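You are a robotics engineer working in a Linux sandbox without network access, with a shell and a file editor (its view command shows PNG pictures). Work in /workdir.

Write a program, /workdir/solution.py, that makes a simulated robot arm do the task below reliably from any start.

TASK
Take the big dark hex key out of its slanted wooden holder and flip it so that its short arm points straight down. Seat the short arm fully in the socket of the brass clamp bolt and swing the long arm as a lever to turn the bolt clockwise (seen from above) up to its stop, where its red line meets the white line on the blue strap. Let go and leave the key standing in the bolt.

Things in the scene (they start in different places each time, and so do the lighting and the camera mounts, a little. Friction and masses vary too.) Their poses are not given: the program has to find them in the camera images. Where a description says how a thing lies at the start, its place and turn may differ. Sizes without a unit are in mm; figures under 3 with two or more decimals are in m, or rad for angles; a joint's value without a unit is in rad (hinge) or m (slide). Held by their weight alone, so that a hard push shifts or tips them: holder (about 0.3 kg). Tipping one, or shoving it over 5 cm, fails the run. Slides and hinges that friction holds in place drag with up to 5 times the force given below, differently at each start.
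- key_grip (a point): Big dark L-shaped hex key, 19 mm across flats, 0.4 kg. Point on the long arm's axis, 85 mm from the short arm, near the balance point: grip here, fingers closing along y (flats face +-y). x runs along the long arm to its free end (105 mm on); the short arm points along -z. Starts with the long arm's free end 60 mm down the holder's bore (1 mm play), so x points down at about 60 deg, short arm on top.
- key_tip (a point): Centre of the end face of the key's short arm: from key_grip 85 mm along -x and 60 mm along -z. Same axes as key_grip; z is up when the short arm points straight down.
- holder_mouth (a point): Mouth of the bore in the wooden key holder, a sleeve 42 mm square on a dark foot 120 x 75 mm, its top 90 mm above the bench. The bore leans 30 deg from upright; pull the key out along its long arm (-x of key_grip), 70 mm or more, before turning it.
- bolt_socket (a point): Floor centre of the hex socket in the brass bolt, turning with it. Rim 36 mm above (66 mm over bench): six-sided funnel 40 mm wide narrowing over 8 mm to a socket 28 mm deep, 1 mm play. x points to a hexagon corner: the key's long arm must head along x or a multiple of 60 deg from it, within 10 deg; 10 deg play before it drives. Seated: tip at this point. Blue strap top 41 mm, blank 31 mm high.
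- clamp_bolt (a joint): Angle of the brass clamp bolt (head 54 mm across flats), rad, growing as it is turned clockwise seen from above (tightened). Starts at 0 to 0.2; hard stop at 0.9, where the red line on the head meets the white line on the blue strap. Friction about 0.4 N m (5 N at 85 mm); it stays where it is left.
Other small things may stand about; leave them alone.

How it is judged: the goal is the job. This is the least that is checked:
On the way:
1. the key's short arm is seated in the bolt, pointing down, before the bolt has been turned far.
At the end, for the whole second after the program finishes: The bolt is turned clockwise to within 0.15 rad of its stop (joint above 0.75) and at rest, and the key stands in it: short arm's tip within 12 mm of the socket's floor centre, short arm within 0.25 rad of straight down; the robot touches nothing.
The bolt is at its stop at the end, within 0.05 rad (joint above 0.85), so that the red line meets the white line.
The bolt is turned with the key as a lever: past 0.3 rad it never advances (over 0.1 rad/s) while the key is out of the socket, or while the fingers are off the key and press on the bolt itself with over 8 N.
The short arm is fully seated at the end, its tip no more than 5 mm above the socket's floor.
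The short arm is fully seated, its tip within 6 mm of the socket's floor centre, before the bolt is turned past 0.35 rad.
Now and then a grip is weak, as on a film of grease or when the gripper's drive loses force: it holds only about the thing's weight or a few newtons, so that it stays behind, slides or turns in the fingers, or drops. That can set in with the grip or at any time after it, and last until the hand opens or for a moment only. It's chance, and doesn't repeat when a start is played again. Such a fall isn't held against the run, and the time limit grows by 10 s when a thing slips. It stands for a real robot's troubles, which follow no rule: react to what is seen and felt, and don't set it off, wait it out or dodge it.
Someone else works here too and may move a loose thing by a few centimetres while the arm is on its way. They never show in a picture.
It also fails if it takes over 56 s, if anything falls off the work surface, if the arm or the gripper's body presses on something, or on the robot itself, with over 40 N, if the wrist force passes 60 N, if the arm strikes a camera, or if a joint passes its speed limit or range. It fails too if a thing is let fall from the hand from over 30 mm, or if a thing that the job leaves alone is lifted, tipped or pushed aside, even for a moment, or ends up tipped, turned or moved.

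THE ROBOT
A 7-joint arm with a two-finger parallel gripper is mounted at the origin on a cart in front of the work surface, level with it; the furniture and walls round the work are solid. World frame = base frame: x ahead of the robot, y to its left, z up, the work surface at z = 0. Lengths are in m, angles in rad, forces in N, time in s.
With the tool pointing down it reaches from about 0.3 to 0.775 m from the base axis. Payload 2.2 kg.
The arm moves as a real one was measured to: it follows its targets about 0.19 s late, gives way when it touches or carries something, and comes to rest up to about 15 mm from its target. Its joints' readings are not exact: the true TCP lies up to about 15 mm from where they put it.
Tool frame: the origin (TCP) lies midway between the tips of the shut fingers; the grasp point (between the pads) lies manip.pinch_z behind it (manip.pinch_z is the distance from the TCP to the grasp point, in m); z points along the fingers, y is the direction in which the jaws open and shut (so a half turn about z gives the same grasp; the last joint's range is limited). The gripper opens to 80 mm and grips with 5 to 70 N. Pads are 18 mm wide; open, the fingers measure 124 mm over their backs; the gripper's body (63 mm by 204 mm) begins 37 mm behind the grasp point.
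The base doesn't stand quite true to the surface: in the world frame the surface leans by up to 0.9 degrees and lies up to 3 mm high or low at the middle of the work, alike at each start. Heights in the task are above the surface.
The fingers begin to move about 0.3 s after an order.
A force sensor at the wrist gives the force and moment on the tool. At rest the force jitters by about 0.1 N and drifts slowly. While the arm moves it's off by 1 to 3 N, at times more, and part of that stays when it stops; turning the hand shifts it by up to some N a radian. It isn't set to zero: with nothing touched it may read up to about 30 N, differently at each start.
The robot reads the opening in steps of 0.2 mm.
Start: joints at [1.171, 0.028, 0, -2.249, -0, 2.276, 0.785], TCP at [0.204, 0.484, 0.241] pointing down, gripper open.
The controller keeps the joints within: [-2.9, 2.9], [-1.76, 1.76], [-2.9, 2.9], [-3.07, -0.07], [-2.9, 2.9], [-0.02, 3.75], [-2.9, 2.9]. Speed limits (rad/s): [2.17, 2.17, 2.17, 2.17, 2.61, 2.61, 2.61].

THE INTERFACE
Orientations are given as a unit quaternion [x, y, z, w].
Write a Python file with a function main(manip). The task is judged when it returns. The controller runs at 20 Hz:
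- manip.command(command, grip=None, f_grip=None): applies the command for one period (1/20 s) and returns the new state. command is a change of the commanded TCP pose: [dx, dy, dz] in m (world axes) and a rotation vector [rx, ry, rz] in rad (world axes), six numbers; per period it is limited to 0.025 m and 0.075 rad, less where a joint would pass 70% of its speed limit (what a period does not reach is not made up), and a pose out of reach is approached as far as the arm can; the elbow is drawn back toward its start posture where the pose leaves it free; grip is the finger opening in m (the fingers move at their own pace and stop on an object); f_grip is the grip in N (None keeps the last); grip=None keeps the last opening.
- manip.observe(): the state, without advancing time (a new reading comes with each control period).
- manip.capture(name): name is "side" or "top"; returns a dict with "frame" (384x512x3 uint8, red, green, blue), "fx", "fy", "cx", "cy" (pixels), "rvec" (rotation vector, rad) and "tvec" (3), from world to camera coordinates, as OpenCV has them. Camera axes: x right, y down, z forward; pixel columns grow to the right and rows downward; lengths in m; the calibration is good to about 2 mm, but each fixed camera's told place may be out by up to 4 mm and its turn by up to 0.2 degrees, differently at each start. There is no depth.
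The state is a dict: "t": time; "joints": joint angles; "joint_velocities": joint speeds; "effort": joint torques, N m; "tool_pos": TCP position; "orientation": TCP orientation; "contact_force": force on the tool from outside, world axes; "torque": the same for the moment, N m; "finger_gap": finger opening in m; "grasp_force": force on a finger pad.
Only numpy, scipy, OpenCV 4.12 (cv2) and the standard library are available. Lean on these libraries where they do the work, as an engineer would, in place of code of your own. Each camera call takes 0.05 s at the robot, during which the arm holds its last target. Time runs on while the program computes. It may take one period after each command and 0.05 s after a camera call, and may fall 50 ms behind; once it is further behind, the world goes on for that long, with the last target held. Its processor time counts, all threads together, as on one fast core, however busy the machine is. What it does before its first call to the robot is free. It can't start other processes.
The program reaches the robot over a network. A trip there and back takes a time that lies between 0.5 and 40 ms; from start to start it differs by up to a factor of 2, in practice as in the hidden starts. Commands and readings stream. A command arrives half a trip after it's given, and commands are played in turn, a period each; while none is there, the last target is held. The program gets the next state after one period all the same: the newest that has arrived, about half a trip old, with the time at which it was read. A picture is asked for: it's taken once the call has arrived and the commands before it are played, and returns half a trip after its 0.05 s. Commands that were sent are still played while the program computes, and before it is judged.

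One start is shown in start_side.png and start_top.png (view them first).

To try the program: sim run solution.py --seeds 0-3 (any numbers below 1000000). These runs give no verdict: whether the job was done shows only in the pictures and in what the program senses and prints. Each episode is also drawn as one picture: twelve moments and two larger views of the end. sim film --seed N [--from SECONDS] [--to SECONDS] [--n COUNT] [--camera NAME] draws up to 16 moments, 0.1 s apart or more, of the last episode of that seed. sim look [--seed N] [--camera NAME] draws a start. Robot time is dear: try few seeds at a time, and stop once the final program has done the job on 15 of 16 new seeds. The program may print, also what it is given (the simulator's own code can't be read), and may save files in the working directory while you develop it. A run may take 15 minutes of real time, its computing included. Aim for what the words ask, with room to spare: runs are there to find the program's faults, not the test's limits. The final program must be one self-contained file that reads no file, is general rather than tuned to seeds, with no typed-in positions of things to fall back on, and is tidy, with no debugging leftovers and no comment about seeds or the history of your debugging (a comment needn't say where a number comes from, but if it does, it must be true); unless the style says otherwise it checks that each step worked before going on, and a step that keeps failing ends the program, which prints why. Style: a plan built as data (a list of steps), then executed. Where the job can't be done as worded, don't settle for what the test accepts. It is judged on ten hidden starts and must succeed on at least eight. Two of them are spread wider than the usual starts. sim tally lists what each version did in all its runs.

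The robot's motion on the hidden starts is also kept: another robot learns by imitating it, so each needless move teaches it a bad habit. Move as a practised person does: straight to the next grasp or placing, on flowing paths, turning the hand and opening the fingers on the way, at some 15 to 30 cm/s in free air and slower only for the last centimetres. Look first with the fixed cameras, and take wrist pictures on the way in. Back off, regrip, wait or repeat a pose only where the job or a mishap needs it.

View /workdir/start_side.png

View /workdir/start_top.png

```bash
cd /workdir; ls -la; sim --help; nproc; python3 -c "import cv2,scipy,numpy;print(cv2.__version__,scipy.__version__,numpy.__version__)"
```

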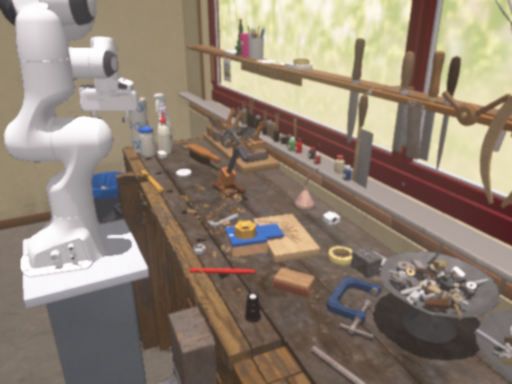

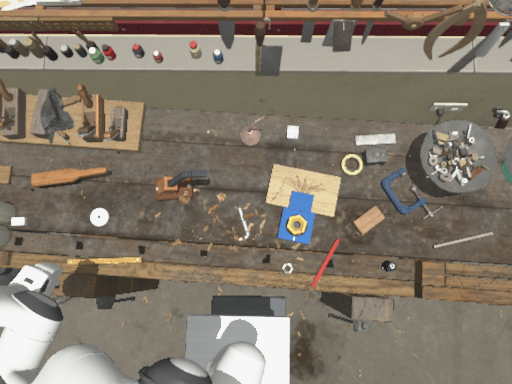

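```text
total 560
drwxr-xr-x  3 agent agent   4096 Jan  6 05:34 .
drwxr-xr-x 23 root  root    4096 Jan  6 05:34 ..
drwxr-xr-x  2 agent agent   4096 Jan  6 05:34 pics
-rw-r--r--  1 agent agent 247517 Jan  1  1970 start_side.png
-rw-r--r--  1 agent agent 310543 Jan  1  1970 start_top.png
usage: sim [-h] {run,look,film,tally} ...

positional arguments:
  {run,look,film,tally}

options:
  -h, --help            show this help message and exit
4
4.12.0 1.16.1 2.3.5
```

```bash
cd /workdir; sim run --help; sim look --help; sim film --help; sim tally; ls pics
mkdir -p dev; cat > dev/crop.py <<'E'
import cv2,numpy as np
t=cv2.imread('start_top.png');s=cv2.imread('start_side.png')
def c(im,x,y,r=45,z=7): return cv2.resize(im[y-r:y+r,x-r:x+r],None,fx=z,fy=z,interpolation=cv2.INTER_CUBIC)
cv2.imwrite('dev/crop.png',np.vstack([np.hstack([c(t,180,185),c(t,300,210)]),np.hstack([c(s,232,170),c(s,255,232)])]))
E
python3 dev/crop.py
```

View /workdir/dev/crop.png

```text
usage: sim run [-h] [--seeds SEEDS] [--film] program

positional arguments:
  program

options:
  -h, --help     show this help message and exit
  --seeds SEEDS
  --film
usage: sim look [-h] [--seed SEED] [--camera CAMERA]

options:
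  -h, --help       show this help message and exit
  --seed SEED
  --camera CAMERA
usage: sim film [-h] [--seed SEED] [--from START] [--to STOP] [--n N]
                [--camera CAMERA]

options:
  -h, --help       show this help message and exit
  --seed SEED
  --from START
  --to STOP
  --n N
  --camera CAMERA
no runs yet
```

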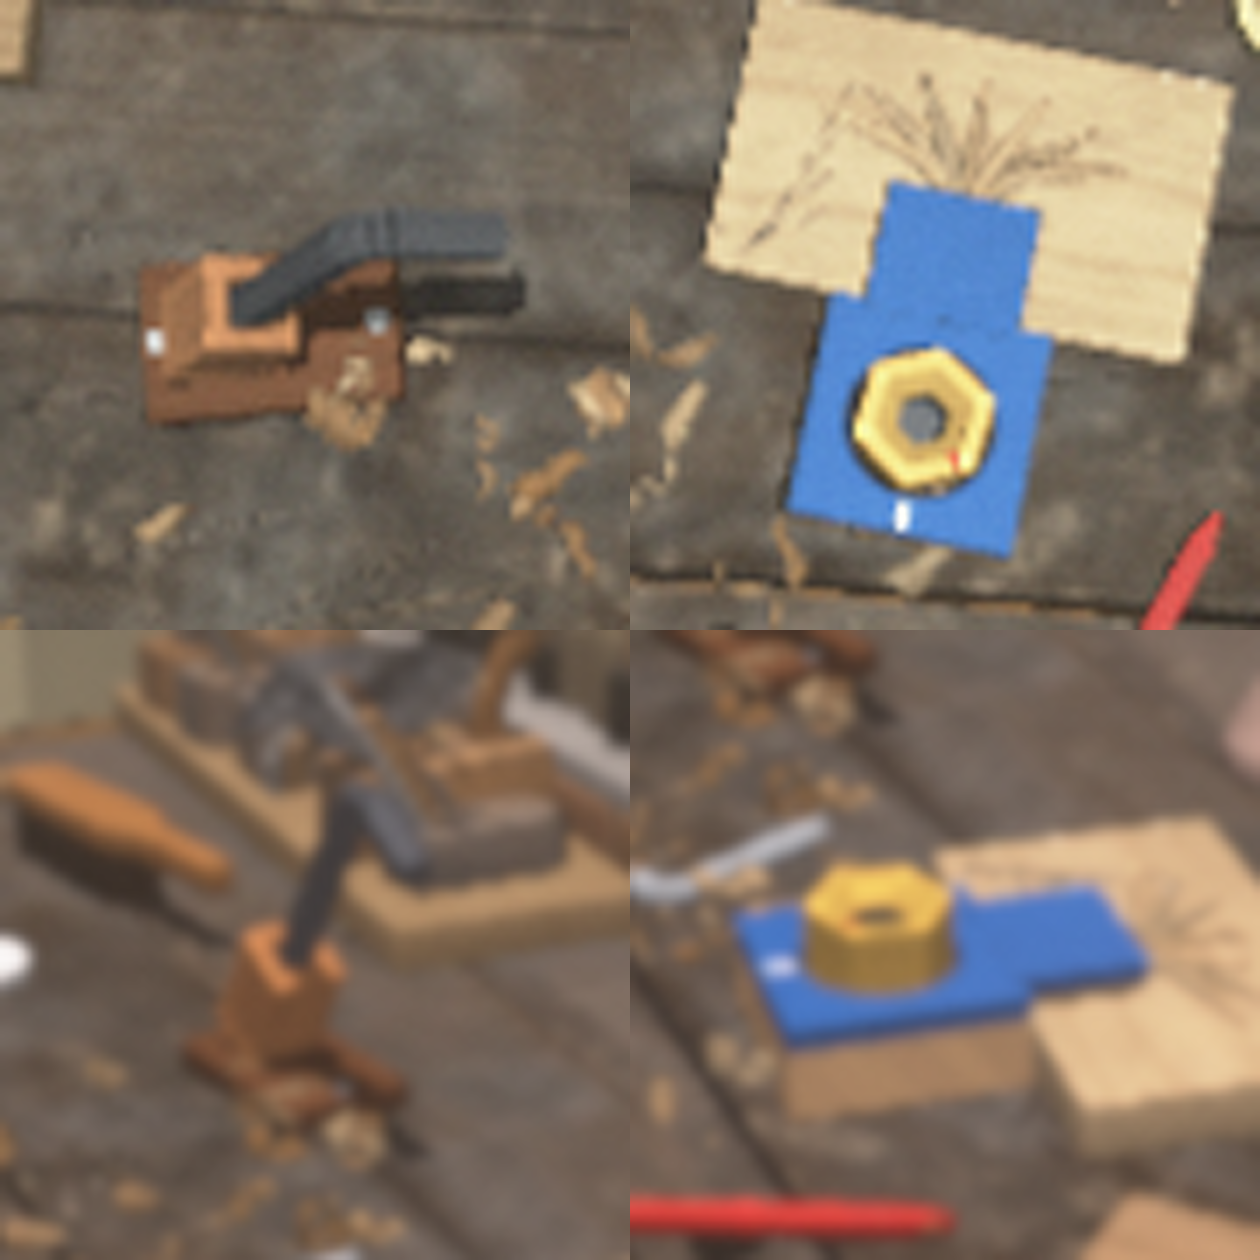

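```bash
cd /workdir; mkdir -p data; cat > dev/cap.py <<'E'
import numpy as np, pickle, time, os, glob
def main(manip):
    s=manip.observe()
    d={n:manip.capture(n) for n in ('top','side')}
    d['top2']=manip.capture('top')
    d['state']=s
    k=len(glob.glob('/workdir/data/cap*.pkl'))
    name='/workdir/data/cap_%d.pkl'%int(abs(d['top']['tvec'][0])*1e6)
    pickle.dump(d,open(name,'wb'))
    print(name, manip.pinch_z, [a for a in dir(manip) if a[0]!='_'])
    print(s)
    for n in ('top','side'): print({k:v for k,v in d[n].items() if k!='frame'})
E
time sim run dev/cap.py --seeds 0-7; ls data pics
```

```text
seed 0: ran (1.46 s)
  peaks (forces smoothed over 0.04 s; joint_speed as a share of its limit): {'wrist_N': 0.06, 'joint_speed': 0.0}
  printed:
    /workdir/data/cap_59886.pkl 0.0088 ['PlanningError', 'capture', 'command', 'observe', 'pinch_z']
    {'t': 0.0, 'joints': array([ 1.17084505e+00,  2.64637265e-02,  1.25853659e-04, -2.24807418e+00,
           -6.44099057e-08,  2.27643498e+00,  7.85438008e-01]), 'joint_velocities': array([-7.51251727e-04, -6.41962319e-04, -4.70511799e-04, -6.24033714e-05,
            5.09326419e-04,  1.37620631e-03,  4.63194489e-05]), 'effort': array([ 3.95294944e-02, -2.89836940e+01,  1.35927951e-01,  2.05683285e+01,
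            4.67666444e-01,  2.17802940e+00,  2.84105222e-02]), 'tool_pos': array([0.20451713, 0.48396475, 0.24209711]), 'orientation': array([ 8.33454875e-01,  5.52586709e-01,  7.89634736e-04, -5.25548646e-04]), 'contact_force': array([  4.41292507,   8.32529563, -13.93489626]), 'torque': array([ 0.20463734, -0.26545785, -0.09493551]), 'grasp_force': 0.0, 'finger_gap': 0.08055}
    {'fx': 441.7557451894963, 'fy': 441.7557451894963, 'cx': 257.8119552329973, 'cy': 193.92688786687606, 'rvec': array([ 2.13143788, -2.12300121,  0.19007282]), 'tvec': array([-0.05988639,  0.5320072 ,  1.33662591])}
    {'fx': 430.41124664166034, 'fy': 430.41124664166034, 'cx': 248.88541851863448, 'cy': 194.03042812782982, 'rvec': array([ 1.92536803, -0.49272777,  0.30043304]), 'tvec': array([-0.48270221,  0.1810127 ,  1.21256302])}
seed 1: ran (1.47 s)
  peaks (forces smoothed over 0.04 s; joint_speed as a share of its limit): {'wrist_N': 0.06, 'joint_speed': 0.0}
  printed:
    /workdir/data/cap_68290.pkl 0.0088 ['PlanningError', 'capture', 'command', 'observe', 'pinch_z']
    {'t': 0.0, 'joints': array([ 1.17086949e+00,  2.64861173e-02,  9.17809116e-05, -2.24809850e+00,
            6.83736081e-06,  2.27649960e+00,  7.85389716e-01]), 'joint_velocities': array([-0.00063342, -0.00034271,  0.00106686,  0.00063469,  0.00061048,
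            0.00076456,  0.00027718]), 'effort': array([ 4.70492615e-02, -2.89277398e+01,  1.62827179e-01,  2.06349357e+01,
            5.17509743e-01,  2.19951973e+00,  2.75344298e-02]), 'tool_pos': array([0.20452206, 0.48396515, 0.24208049]), 'orientation': array([ 8.33445421e-01,  5.52600953e-01,  7.95910942e-04, -5.32291450e-04]), 'contact_force': array([ 1.19657979, -8.04822007, -3.5963091 ]), 'torque': array([-0.08834197,  0.0257617 , -0.09717623]), 'grasp_force': 0.0, 'finger_gap': 0.08055}
    {'fx': 441.7557451894963, 'fy': 441.7557451894963, 'cx': 257.8119552329973, 'cy': 193.92688786687606, 'rvec': array([ 2.12216424, -2.16296165,  0.16956053]), 'tvec': array([-0.06829097,  0.50215641,  1.34570575])}
    {'fx': 430.41124664166034, 'fy': 430.41124664166034, 'cx': 248.88541851863448, 'cy': 194.03042812782982, 'rvec': array([ 1.96303664, -0.4813182 ,  0.29683975]), 'tvec': array([-0.48950043,  0.15896487,  1.2196696 ])}
seed 2: ran (1.46 s)
  peaks (forces smoothed over 0.04 s; joint_speed as a share of its limit): {'wrist_N': 0.06, 'joint_speed': 0.0}
  printed:
    /workdir/data/cap_54896.pkl 0.0088 ['PlanningError', 'capture', 'command', 'observe', 'pinch_z']
    {'t': 0.0, 'joints': array([ 1.17090237e+00,  2.64869536e-02,  1.07494656e-04, -2.24807646e+00,
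           -1.97441882e-05,  2.27651920e+00,  7.85405998e-01]), 'joint_velocities': array([ 5.56863303e-04, -2.12019648e-05,  6.79740934e-04, -6.49857893e-04,
            5.11002062e-04,  3.53400452e-04,  2.80911795e-05]), 'effort': array([  0.03852006, -28.97909938,   0.07919919,  20.56771814,
             0.4829957 ,   2.18182693,  -0.0321128 ]), 'tool_pos': array([0.20450631, 0.48398606, 0.24209137]), 'orientation': array([ 8.33431719e-01,  5.52621583e-01,  8.18378262e-04, -5.35327763e-04]), 'contact_force': array([ -0.33134079,  -2.9752223 , -11.98821724]), 'torque': array([ 0.10845608,  0.16441694, -0.04461384]), 'grasp_force': 0.0, 'finger_gap': 0.08055}
    {'fx': 441.7557451894963, 'fy': 441.7557451894963, 'cx': 257.8119552329973, 'cy': 193.92688786687606, 'rvec': array([ 2.09539515, -2.158396  ,  0.17666215]), 'tvec': array([-0.05489645,  0.5177029 ,  1.36542653])}
    {'fx': 430.41124664166034, 'fy': 430.41124664166034, 'cx': 248.88541851863448, 'cy': 194.03042812782982, 'rvec': array([ 1.92598807, -0.47479085,  0.2929384 ]), 'tvec': array([-0.48715544,  0.20061519,  1.21742607])}
seed 3: ran (1.46 s)
  peaks (forces smoothed over 0.04 s; joint_speed as a share of its limit): {'wrist_N': 0.06, 'joint_speed': 0.0}
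  printed:
    /workdir/data/cap_61864.pkl 0.0088 ['PlanningError', 'capture', 'command', 'observe', 'pinch_z']
    {'t': 0.0, 'joints': array([ 1.17087868e+00,  2.64825575e-02,  8.30920104e-05, -2.24807923e+00,
            3.97203881e-05,  2.27648673e+00,  7.85413702e-01]), 'joint_velocities': array([ 1.36246107e-04,  1.37832524e-04,  3.78191409e-05, -4.62241966e-04,
            1.20607221e-04, -3.37384336e-04, -7.69915165e-05]), 'effort': array([  0.09532817, -28.95520501,   0.10841227,  20.51661781,
             0.48154099,   2.21430416,   0.03921231]), 'tool_pos': array([0.20452057, 0.48397153, 0.2420896 ]), 'orientation': array([ 8.33457791e-01,  5.52582287e-01,  7.93193417e-04, -5.45393483e-04]), 'contact_force': array([3.96347676, 0.06560289, 0.52940364]), 'torque': array([ 0.00298082, -0.05556801, -0.02924334]), 'grasp_force': 0.0, 'finger_gap': 0.08055}
    {'fx': 441.7557451894963, 'fy': 441.7557451894963, 'cx': 257.8119552329973, 'cy': 193.92688786687606, 'rvec': array([ 2.11952106, -2.14753014,  0.16437353]), 'tvec': array([-0.06186465,  0.5148975 ,  1.36457967])}
    {'fx': 430.41124664166034, 'fy': 430.41124664166034, 'cx': 248.88541851863448, 'cy': 194.03042812782982, 'rvec': array([ 1.9524407 , -0.44535006,  0.33095404]), 'tvec': array([-0.49219889,  0.15183568,  1.22440177])}
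seed 4: ran (1.46 s)
  peaks (forces smoothed over 0.04 s; joint_speed as a share of its limit): {'wrist_N': 0.06, 'joint_speed': 0.0}
  printed:
    /workdir/data/cap_64178.pkl 0.0088 ['PlanningError', 'capture', 'command', 'observe', 'pinch_z']
    {'t': 0.0, 'joints': array([ 1.17087524e+00,  2.64871459e-02,  1.00595445e-04, -2.24805964e+00,
            1.19338881e-05,  2.27648506e+00,  7.85360683e-01]), 'joint_velocities': array([-1.78429953e-04, -6.66071688e-04, -1.73096791e-04,  1.27639243e-04,
            4.29656606e-04, -8.50676278e-06, -7.90807866e-05]), 'effort': array([  0.0586002 , -29.02438339,   0.08796478,  20.57797949,
             0.45608673,   2.25548951,  -0.0456677 ]), 'tool_pos': array([0.20451932, 0.48397982, 0.24209555]), 'orientation': array([ 8.33434276e-01,  5.52617741e-01,  8.04482056e-04, -5.40435252e-04]), 'contact_force': array([-9.95667311, -0.90693128, -2.9691077 ]), 'torque': array([ 0.01237137,  0.30468813, -0.11110023]), 'grasp_force': 0.0, 'finger_gap': 0.08055}
    {'fx': 441.7557451894963, 'fy': 441.7557451894963, 'cx': 257.8119552329973, 'cy': 193.92688786687606, 'rvec': array([ 2.09472145, -2.16113021,  0.1967002 ]), 'tvec': array([-0.06417844,  0.53977679,  1.32906724])}
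    {'fx': 430.41124664166034, 'fy': 430.41124664166034, 'cx': 248.88541851863448, 'cy': 194.03042812782982, 'rvec': array([ 1.94696761, -0.46261762,  0.33382452]), 'tvec': array([-0.50377909,  0.17330365,  1.21065782])}
seed 5: ran (1.46 s)
  peaks (forces smoothed over 0.04 s; joint_speed as a share of its limit): {'wrist_N': 0.06, 'joint_speed': 0.0}
  printed:
    /workdir/data/cap_63749.pkl 0.0088 ['PlanningError', 'capture', 'command', 'observe', 'pinch_z']
    {'t': 0.0, 'joints': array([ 1.17088052e+00,  2.64612395e-02,  9.42425686e-05, -2.24811649e+00,
            1.65751562e-05,  2.27645436e+00,  7.85353283e-01]), 'joint_velocities': array([-3.40684410e-04, -1.02252562e-03,  4.41876550e-04, -7.49648593e-05,
            4.75794254e-04, -8.63394041e-04, -5.46273829e-04]), 'effort': array([  0.08193856, -29.03797371,   0.1392477 ,  20.49086242,
             0.44598966,   2.16793079,   0.05124459]), 'tool_pos': array([0.20450873, 0.48395457, 0.24208175]), 'orientation': array([ 8.33433385e-01,  5.52619139e-01,  7.77866679e-04, -5.24802813e-04]), 'contact_force': array([ 1.84006067, -9.76854783, -1.93356696]), 'torque': array([-0.57345271, -0.18890538,  0.41748523]), 'grasp_force': 0.0, 'finger_gap': 0.08055}
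    {'fx': 441.7557451894963, 'fy': 441.7557451894963, 'cx': 257.8119552329973, 'cy': 193.92688786687606, 'rvec': array([ 2.10383559, -2.1431569 ,  0.19733348]), 'tvec': array([-0.06374908,  0.52515583,  1.36037287])}
    {'fx': 430.41124664166034, 'fy': 430.41124664166034, 'cx': 248.88541851863448, 'cy': 194.03042812782982, 'rvec': array([ 1.93589882, -0.45746093,  0.27740301]), 'tvec': array([-0.47381364,  0.17983797,  1.22395249])}
seed 6: ran (1.46 s)
  peaks (forces smoothed over 0.04 s; joint_speed as a share of its limit): {'wrist_N': 0.06, 'joint_speed': 0.0}
  printed:
    /workdir/data/cap_90320.pkl 0.0088 ['PlanningError', 'capture', 'command', 'observe', 'pinch_z']
    {'t': 0.0, 'joints': array([ 1.17084286e+00,  2.64572266e-02,  9.33600951e-05, -2.24808972e+00,
           -2.78637319e-05,  2.27651499e+00,  7.85395556e-01]), 'joint_velocities': array([ 1.07670997e-04, -7.29153264e-04, -6.03024020e-05,  1.87242347e-04,
            2.84614018e-04, -5.77376823e-05, -2.77018907e-06]), 'effort': array([ 1.06052083e-01, -2.89306393e+01,  1.38315889e-01,  2.05783661e+01,
            4.21264918e-01,  2.21050831e+00, -1.15317075e-02]), 'tool_pos': array([0.2045414 , 0.48396734, 0.24210085]), 'orientation': array([ 8.33447723e-01,  5.52597435e-01,  8.25319618e-04, -5.35943651e-04]), 'contact_force': array([-4.28123628, 11.12850969,  1.22587943]), 'torque': array([0.29172012, 0.10582547, 0.05879016]), 'grasp_force': 0.0, 'finger_gap': 0.08055}
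    {'fx': 441.7557451894963, 'fy': 441.7557451894963, 'cx': 257.8119552329973, 'cy': 193.92688786687606, 'rvec': array([ 2.15313386, -2.10534547,  0.17431218]), 'tvec': array([-0.09032013,  0.50885215,  1.36732129])}
    {'fx': 430.41124664166034, 'fy': 430.41124664166034, 'cx': 248.88541851863448, 'cy': 194.03042812782982, 'rvec': array([ 1.94656686, -0.45842204,  0.30856605]), 'tvec': array([-0.48192955,  0.17051272,  1.23281475])}
seed 7: ran (1.46 s)
  peaks (forces smoothed over 0.04 s; joint_speed as a share of its limit): {'wrist_N': 0.06, 'joint_speed': 0.0}
  printed:
    /workdir/data/cap_86857.pkl 0.0088 ['PlanningError', 'capture', 'command', 'observe', 'pinch_z']
    {'t': 0.0, 'joints': array([ 1.17085181e+00,  2.64879792e-02,  8.81543532e-05, -2.24812587e+00,
            1.21308435e-05,  2.27646228e+00,  7.85394272e-01]), 'joint_velocities': array([ 9.10265776e-05, -2.37506557e-04,  8.58109099e-04, -5.24213597e-04,
            4.17544977e-04,  4.68154544e-04, -3.80834705e-04]), 'effort': array([  0.15434198, -29.01789836,   0.0452554 ,  20.63014586,
             0.45197266,   2.11787292,   0.03252304]), 'tool_pos': array([0.20452428, 0.48394312, 0.24206432]), 'orientation': array([ 8.33453538e-01,  5.52588767e-01,  7.67088422e-04, -5.15533760e-04]), 'contact_force': array([ 2.34860274, -7.80641428,  0.84581838]), 'torque': array([-0.17226463, -0.04813256,  0.01271257]), 'grasp_force': 0.0, 'finger_gap': 0.08055}
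    {'fx': 441.7557451894963, 'fy': 441.7557451894963, 'cx': 257.8119552329973, 'cy': 193.92688786687606, 'rvec': array([ 2.13227357, -2.16409644,  0.19777869]), 'tvec': array([-0.08685771,  0.51124993,  1.337164  ])}
    {'fx': 430.41124664166034, 'fy': 430.41124664166034, 'cx': 248.88541851863448, 'cy': 194.03042812782982, 'rvec': array([ 1.92744007, -0.43593774,  0.32342535]), 'tvec': array([-0.48857328,  0.16029725,  1.22856154])}
8 run
data:
cap_54896.pkl
cap_59886.pkl
cap_61864.pkl
cap_63749.pkl
cap_64178.pkl
cap_68290.pkl
cap_86857.pkl
cap_90320.pkl

pics:

real	0m10.402s
user	0m0.012s
sys	0m0.008s
```

```bash
cd /workdir; i=0; for n in 59886 68290 54896 61864 64178 63749 90320 86857; do mv data/cap_$n.pkl data/s$i.pkl; i=$((i+1)); done
cat > dev/m.py <<'E'
import pickle,cv2,numpy as np
T=[];S=[]
for i in range(8):
    d=pickle.load(open(f'data/s{i}.pkl','rb'))
    T.append(cv2.resize(d['top']['frame'][120:300,110:380,::-1],None,fx=2.5,fy=2.5,interpolation=cv2.INTER_CUBIC))
    S.append(cv2.resize(d['side']['frame'][110:290,120:390,::-1],None,fx=2.5,fy=2.5,interpolation=cv2.INTER_CUBIC))
    print(np.std(d['top']['frame'].astype(float)-d['top2']['frame']))
for n,L in (('t',T),('s',S)): cv2.imwrite(f'dev/{n}.png',np.vstack([np.hstack(L[i:i+2]) for i in range(0,8,2)]))
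for n in ('top','side'):
    R=cv2.Rodrigues(d[n]['rvec'])[0];print(-R.T@d[n]['tvec'],R[2])
E
python3 dev/m.py
```

View /workdir/dev/t.png

View /workdir/dev/s.png

```text
2.194759785906647
2.3101685936088927
2.239234273835102
2.202951209031379
2.2739662606988174
2.3563228149335993
2.416654134495339
2.349385329990877
[ 0.28965646 -0.060978    1.40332075] [ 0.15968332 -0.02424666 -0.98687048]
[-0.05206634 -1.17344054  0.62776501] [ 0.41824944  0.82440667 -0.38134112]
```

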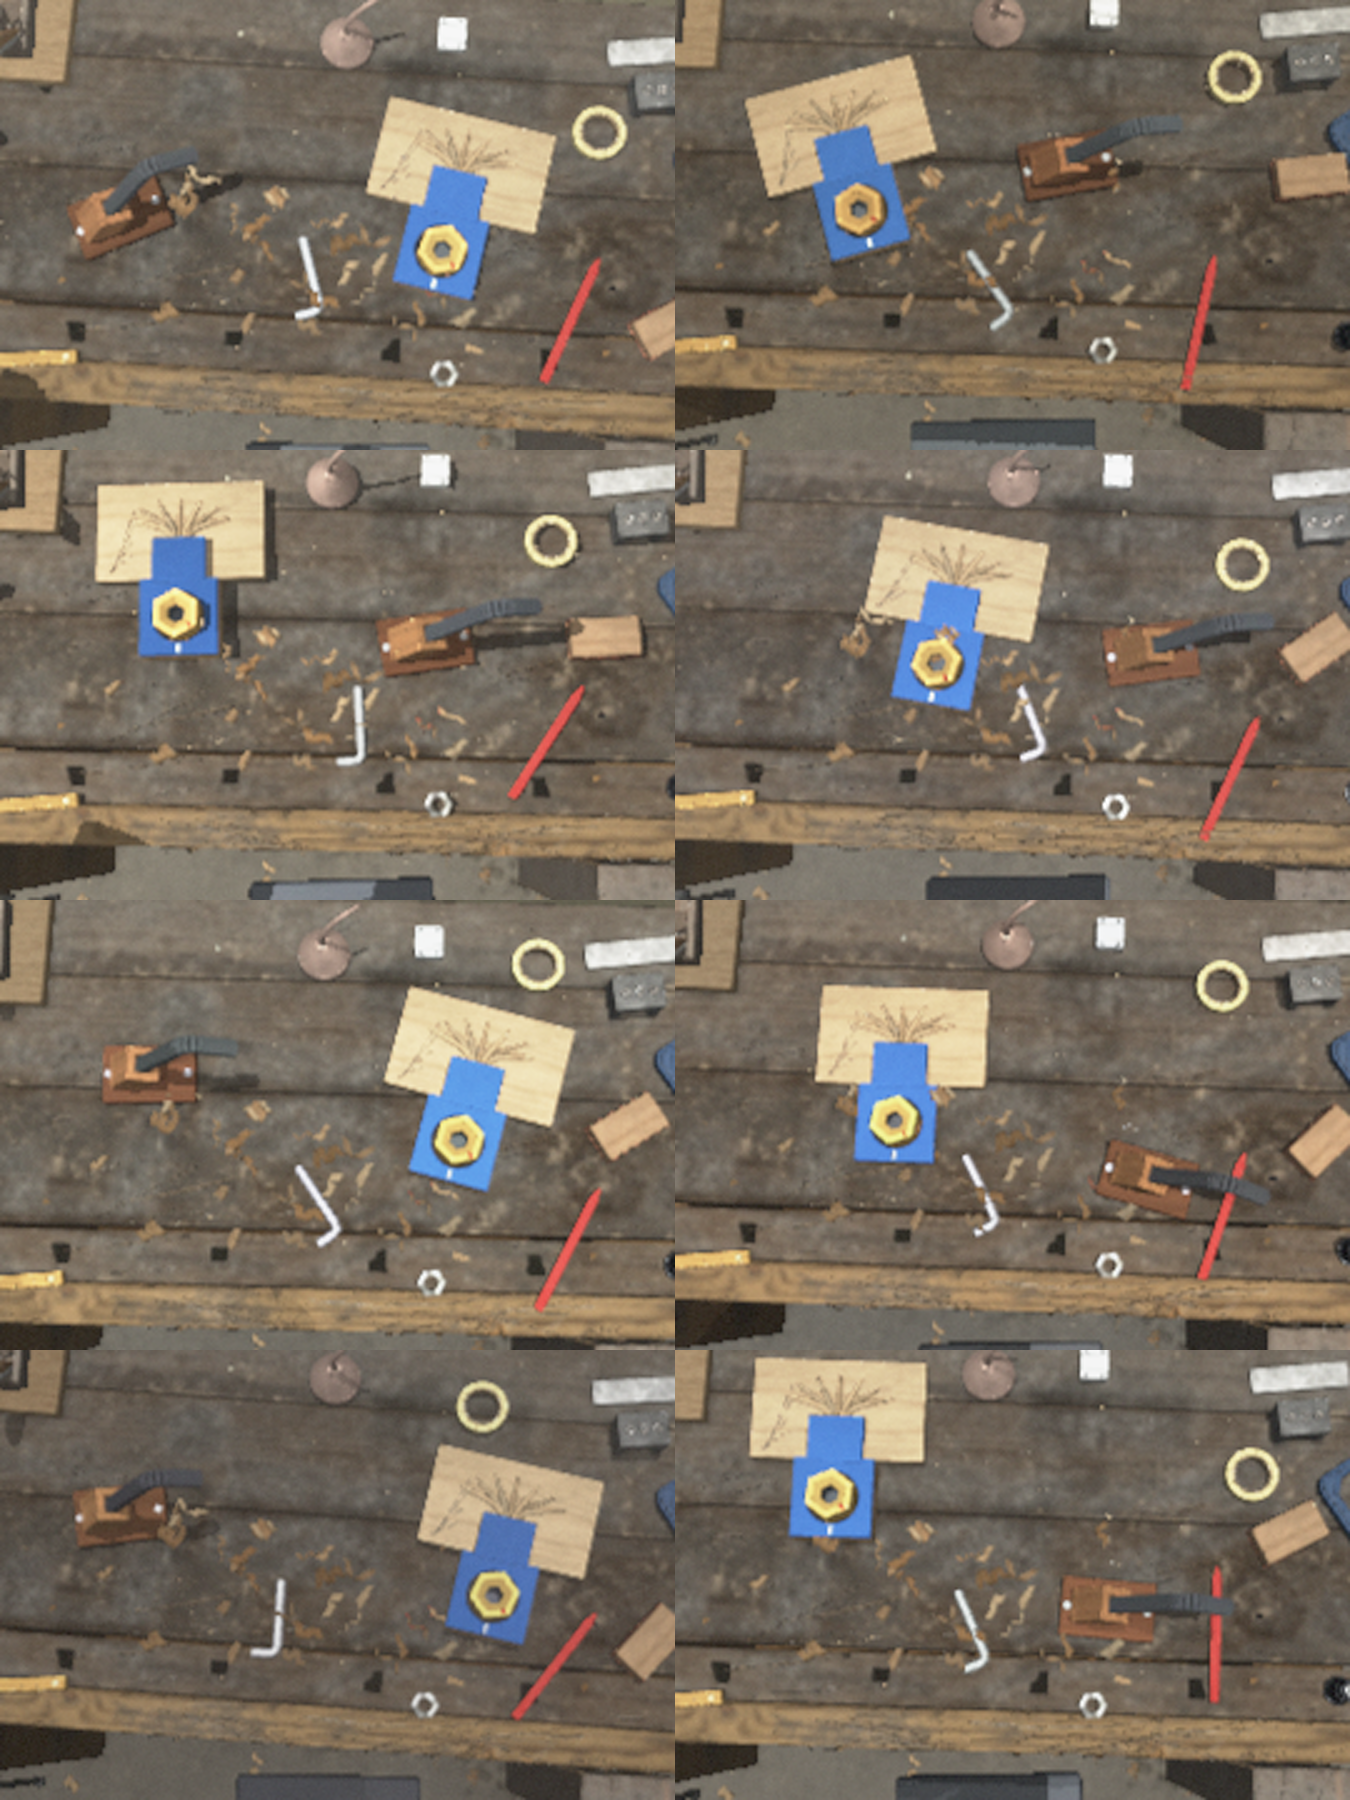

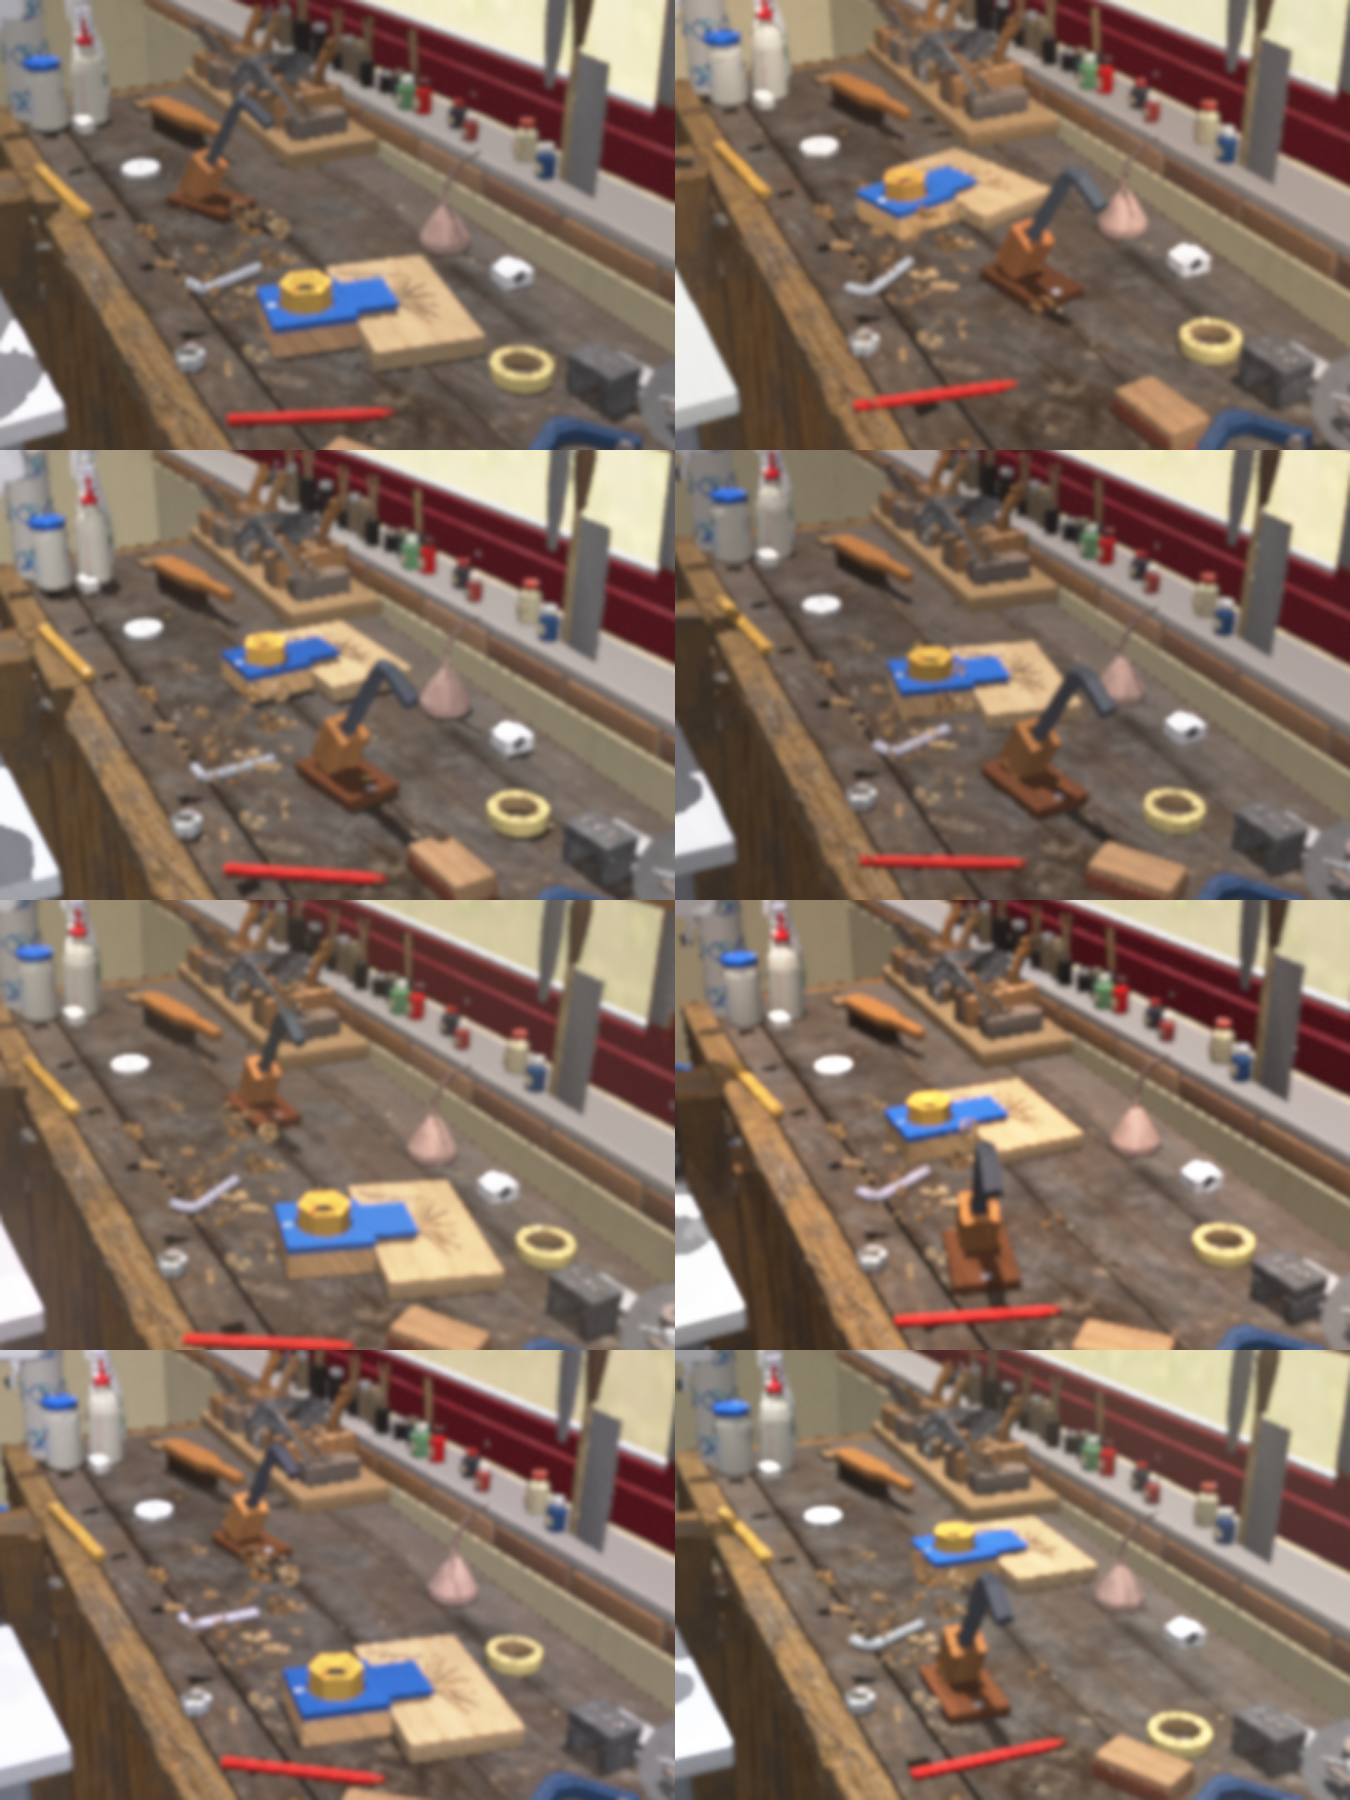

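```bash
cd /workdir; cat > dev/rect.py <<'E'
import pickle,cv2,numpy as np
def proj(c,P):
    R=cv2.Rodrigues(c['rvec'])[0];Q=P@R.T+c['tvec'];return np.stack([c['fx']*Q[...,0]/Q[...,2]+c['cx'],c['fy']*Q[...,1]/Q[...,2]+c['cy']],-1)
def back(c,uv,z):
    R=cv2.Rodrigues(c['rvec'])[0];o=-R.T@c['tvec'];d=np.array([(uv[0]-c['cx'])/c['fx'],(uv[1]-c['cy'])/c['fy'],1])@R;return o+d*(z-o[2])/d[2]
def rect(c,p,yaw,z,r=.1,n=400):
    a=np.linspace(r,-r,n);X,Y=np.meshgrid(a,a,indexing='ij');cs,sn=np.cos(yaw),np.sin(yaw)
    P=np.stack([p[0]+cs*X-sn*Y,p[1]+sn*X+cs*Y,0*X+z],-1);uv=proj(c,P).astype('f4')
    return cv2.remap(c['frame'][...,::-1].copy(),uv[...,0],uv[...,1],cv2.INTER_CUBIC)
if __name__=='__main__':
  L=[];M=[]
  for i in range(8):
    d=pickle.load(open(f'data/s{i}.pkl','rb'));c=d['top'];f=c['frame'].astype(float)
    m=((f[...,2]-f[...,0]>60)).astype('u1');n,l,st,ce=cv2.connectedComponentsWithStats(m);k=1+np.argmax(st[1:,4])
    v,u=np.nonzero(l==k);P=np.array([back(c,x,.041)[:2] for x in zip(u,v)]);w,V=np.linalg.eigh(np.cov(P.T));a=V[:,1]*np.sign(V[0,1]);yaw=np.arctan2(a[1],a[0])
    print(i,P.mean(0),np.degrees(yaw),st[k,4],np.sort(st[1:,4])[-3:])
    L.append(rect(c,P.mean(0),yaw,.041))
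  cv2.imwrite('dev/r.png',np.vstack([np.hstack(L[:4]),np.hstack(L[4:])]))
  H={1:((252,128+55),(238,190)),}
  out=[]
  for i,(t,s) in {1:((278,182),(268,203)),2:((292,190),(260,218)),0:((160,200),(205,172)),4:((175,188),(226,178))}.items():
    d=pickle.load(open(f'data/s{i}.pkl','rb'))
    out.append(np.vstack([cv2.resize(d[n]['frame'][y-36:y+36,x-36:x+36,::-1],None,fx=6,fy=6,interpolation=cv2.INTER_CUBIC) for n,(x,y) in (('top',t),('side',s))]))
  cv2.imwrite('dev/h.png',np.hstack(out))
E
python3 dev/rect.py
```

View /workdir/dev/r.png

View /workdir/dev/h.png

```text
0 [ 0.47723147 -0.15264971] -13.72888876096189 1032 [1032]
1 [0.49955647 0.1598484 ] 14.429534374729684 991 [991]
2 [0.57780626 0.17608838] -0.26281378176227976 902 [902]
3 [0.50534475 0.0631611 ] -11.562712430701122 959 [  1 959]
4 [ 0.4902098  -0.19483711] -17.180400357630905 1042 [   1    2 1042]
5 [0.50783989 0.11736814] -2.799584965211411 971 [971]
6 [ 0.46405257 -0.24069602] -12.724295964881332 945 [945]
7 [0.58982103 0.17071683] -2.423583516170446 1028 [1028]
```

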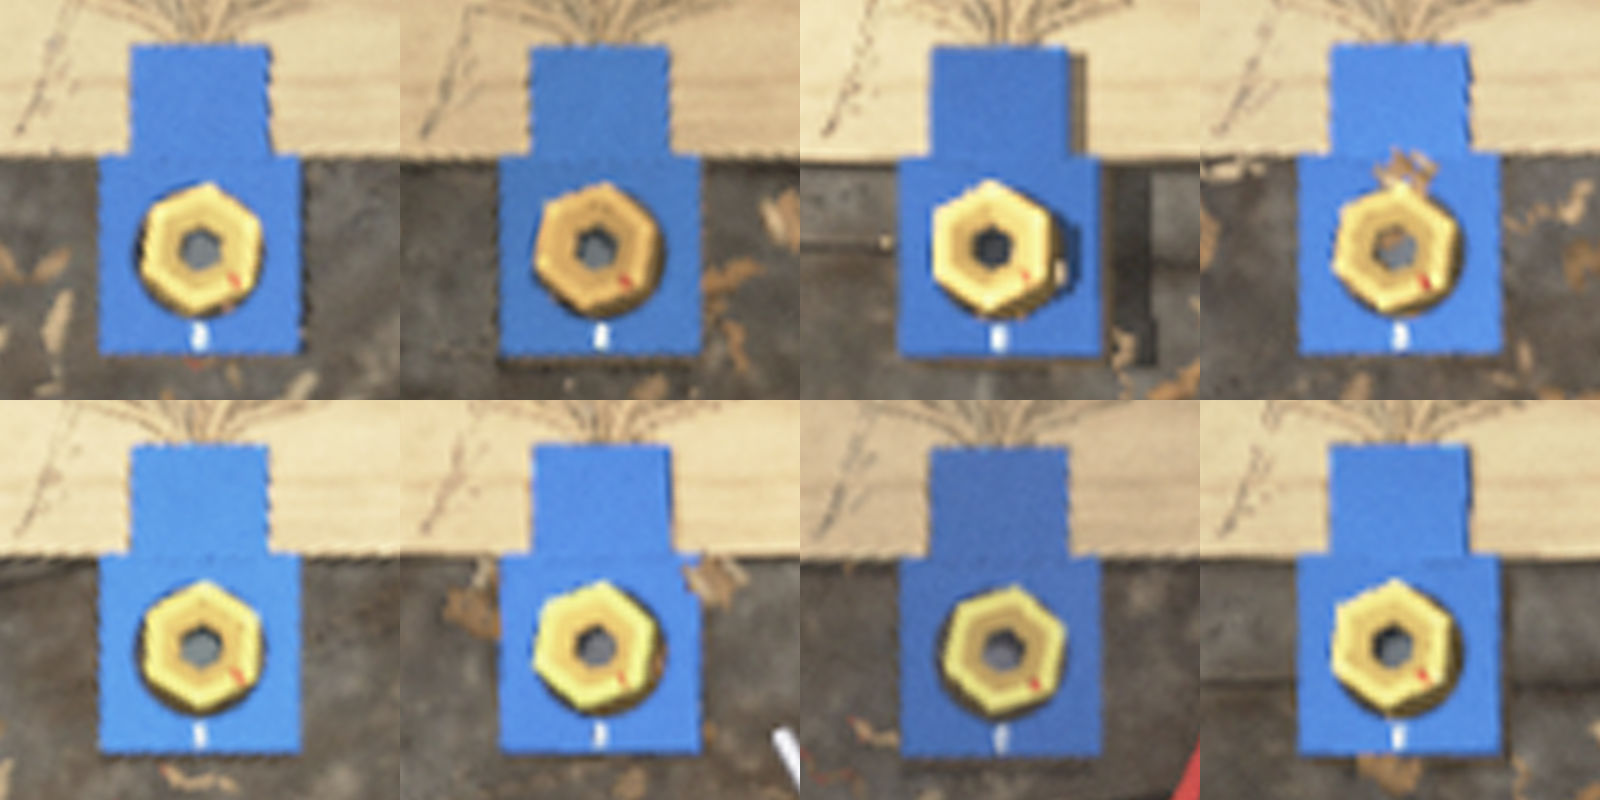

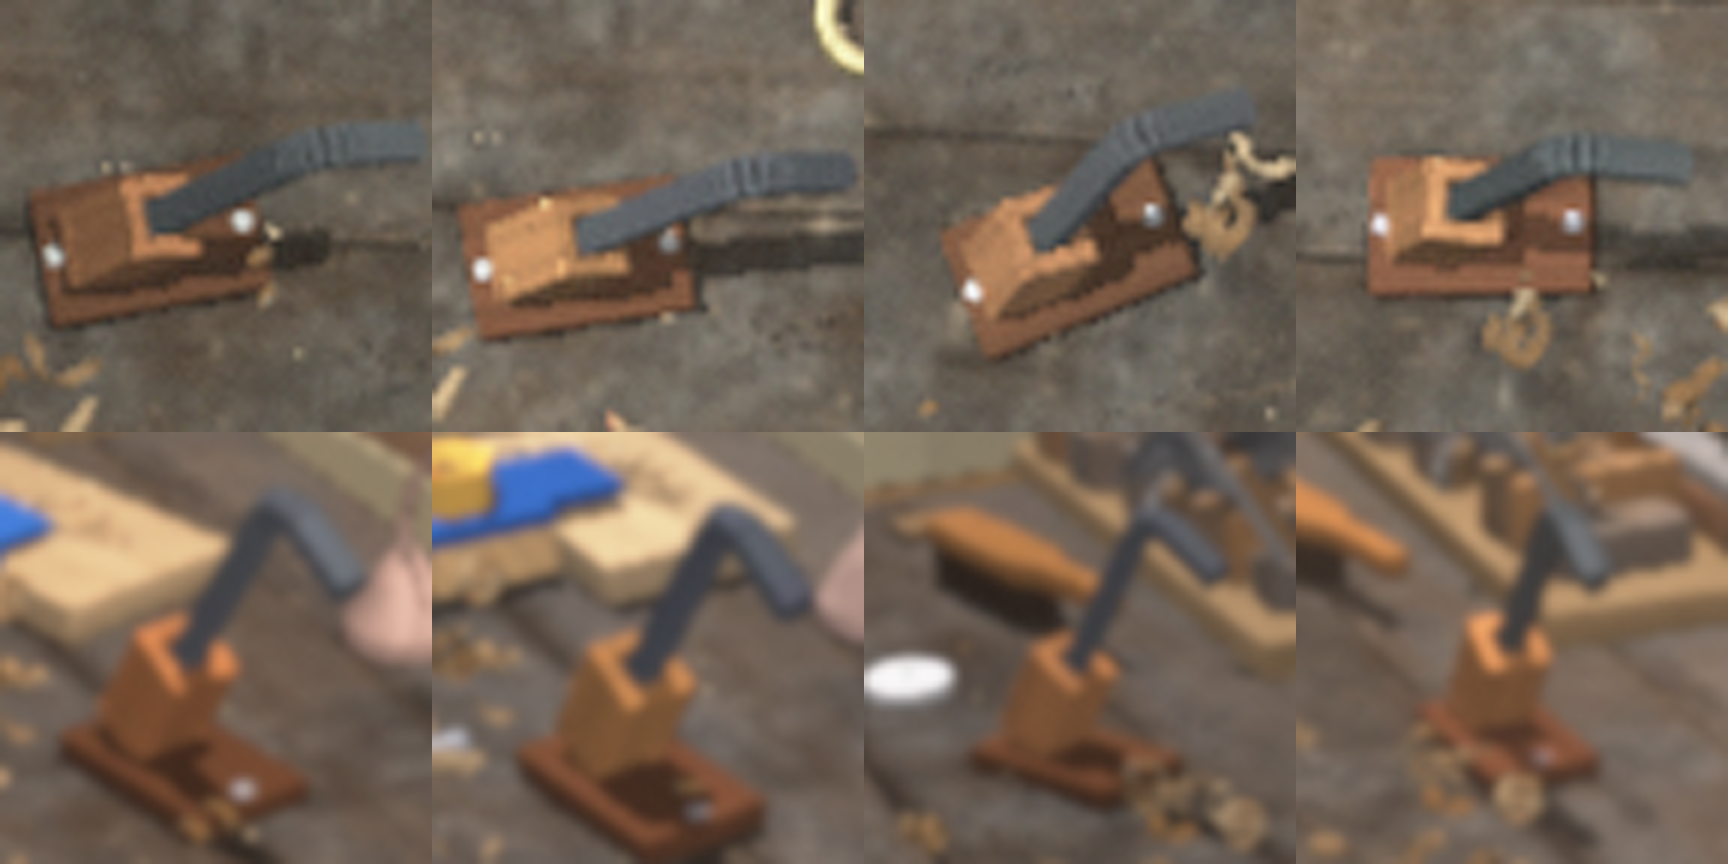

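```bash
cd /workdir; cat > dev/tri.py <<'E'
import pickle,cv2,numpy as np,sys
sys.path.insert(0,'dev')
from rect import *
def ray(c,uv):
    R=cv2.Rodrigues(c['rvec'])[0];o=-R.T@c['tvec'];d=np.array([(uv[0]-c['cx'])/c['fx'],(uv[1]-c['cy'])/c['fy'],1])@R;return o,d/np.linalg.norm(d)
def tri(d,a,b):
    (o1,d1),(o2,d2)=ray(d['top'],a),ray(d['side'],b);s=np.linalg.lstsq(np.c_[d1,-d2],o2-o1,rcond=None)[0];return (o1+s[0]*d1+o2+s[1]*d2)/2,np.linalg.norm(o1+s[0]*d1-o2-s[1]*d2)
d=pickle.load(open('data/s1.pkl','rb'))
T=lambda x,y:((x+.5)/6-.5+278-36,(y+.5)/6-.5+182-36)
S=lambda x,y:((x+.5)/6-.5+268-36,(y-432+.5)/6-.5+203-36)
for n,a,b in [('screw',(242,221),(242,790)),('corner',(52,326),(64,738)),('corner2',(252,153),(305,778)),('mouth',(160,215),(187,655)),('bend',(310,150),(275,503)),('tip',(415,140),(347,582)),('sl',(122,180),(183,618)),('sl2',(135,258),(135,630))]:
    print(n,*tri(d,T(*a),S(*b)))
E
python3 dev/tri.py
```

```text
screw [ 0.54451132 -0.157661    0.01111249] 0.007485469706503854
corner [ 0.49221594 -0.05549733  0.0056665 ] 0.011176928283709595
corner2 [ 0.58002567 -0.16343451  0.01191345] 0.004599708130428973
mouth [ 0.53765956 -0.11198788  0.06937092] 0.007022606629815834
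bend [ 0.54716845 -0.18041573  0.17756544] 0.006024132851033728
tip [ 0.55539398 -0.23303478  0.1559481 ] 0.005508349288339382
sl [ 0.55087222 -0.09121385  0.07940526] 0.0003886902627565537
sl2 [ 0.51385834 -0.0986456   0.08322431] 0.008397812335185108
```

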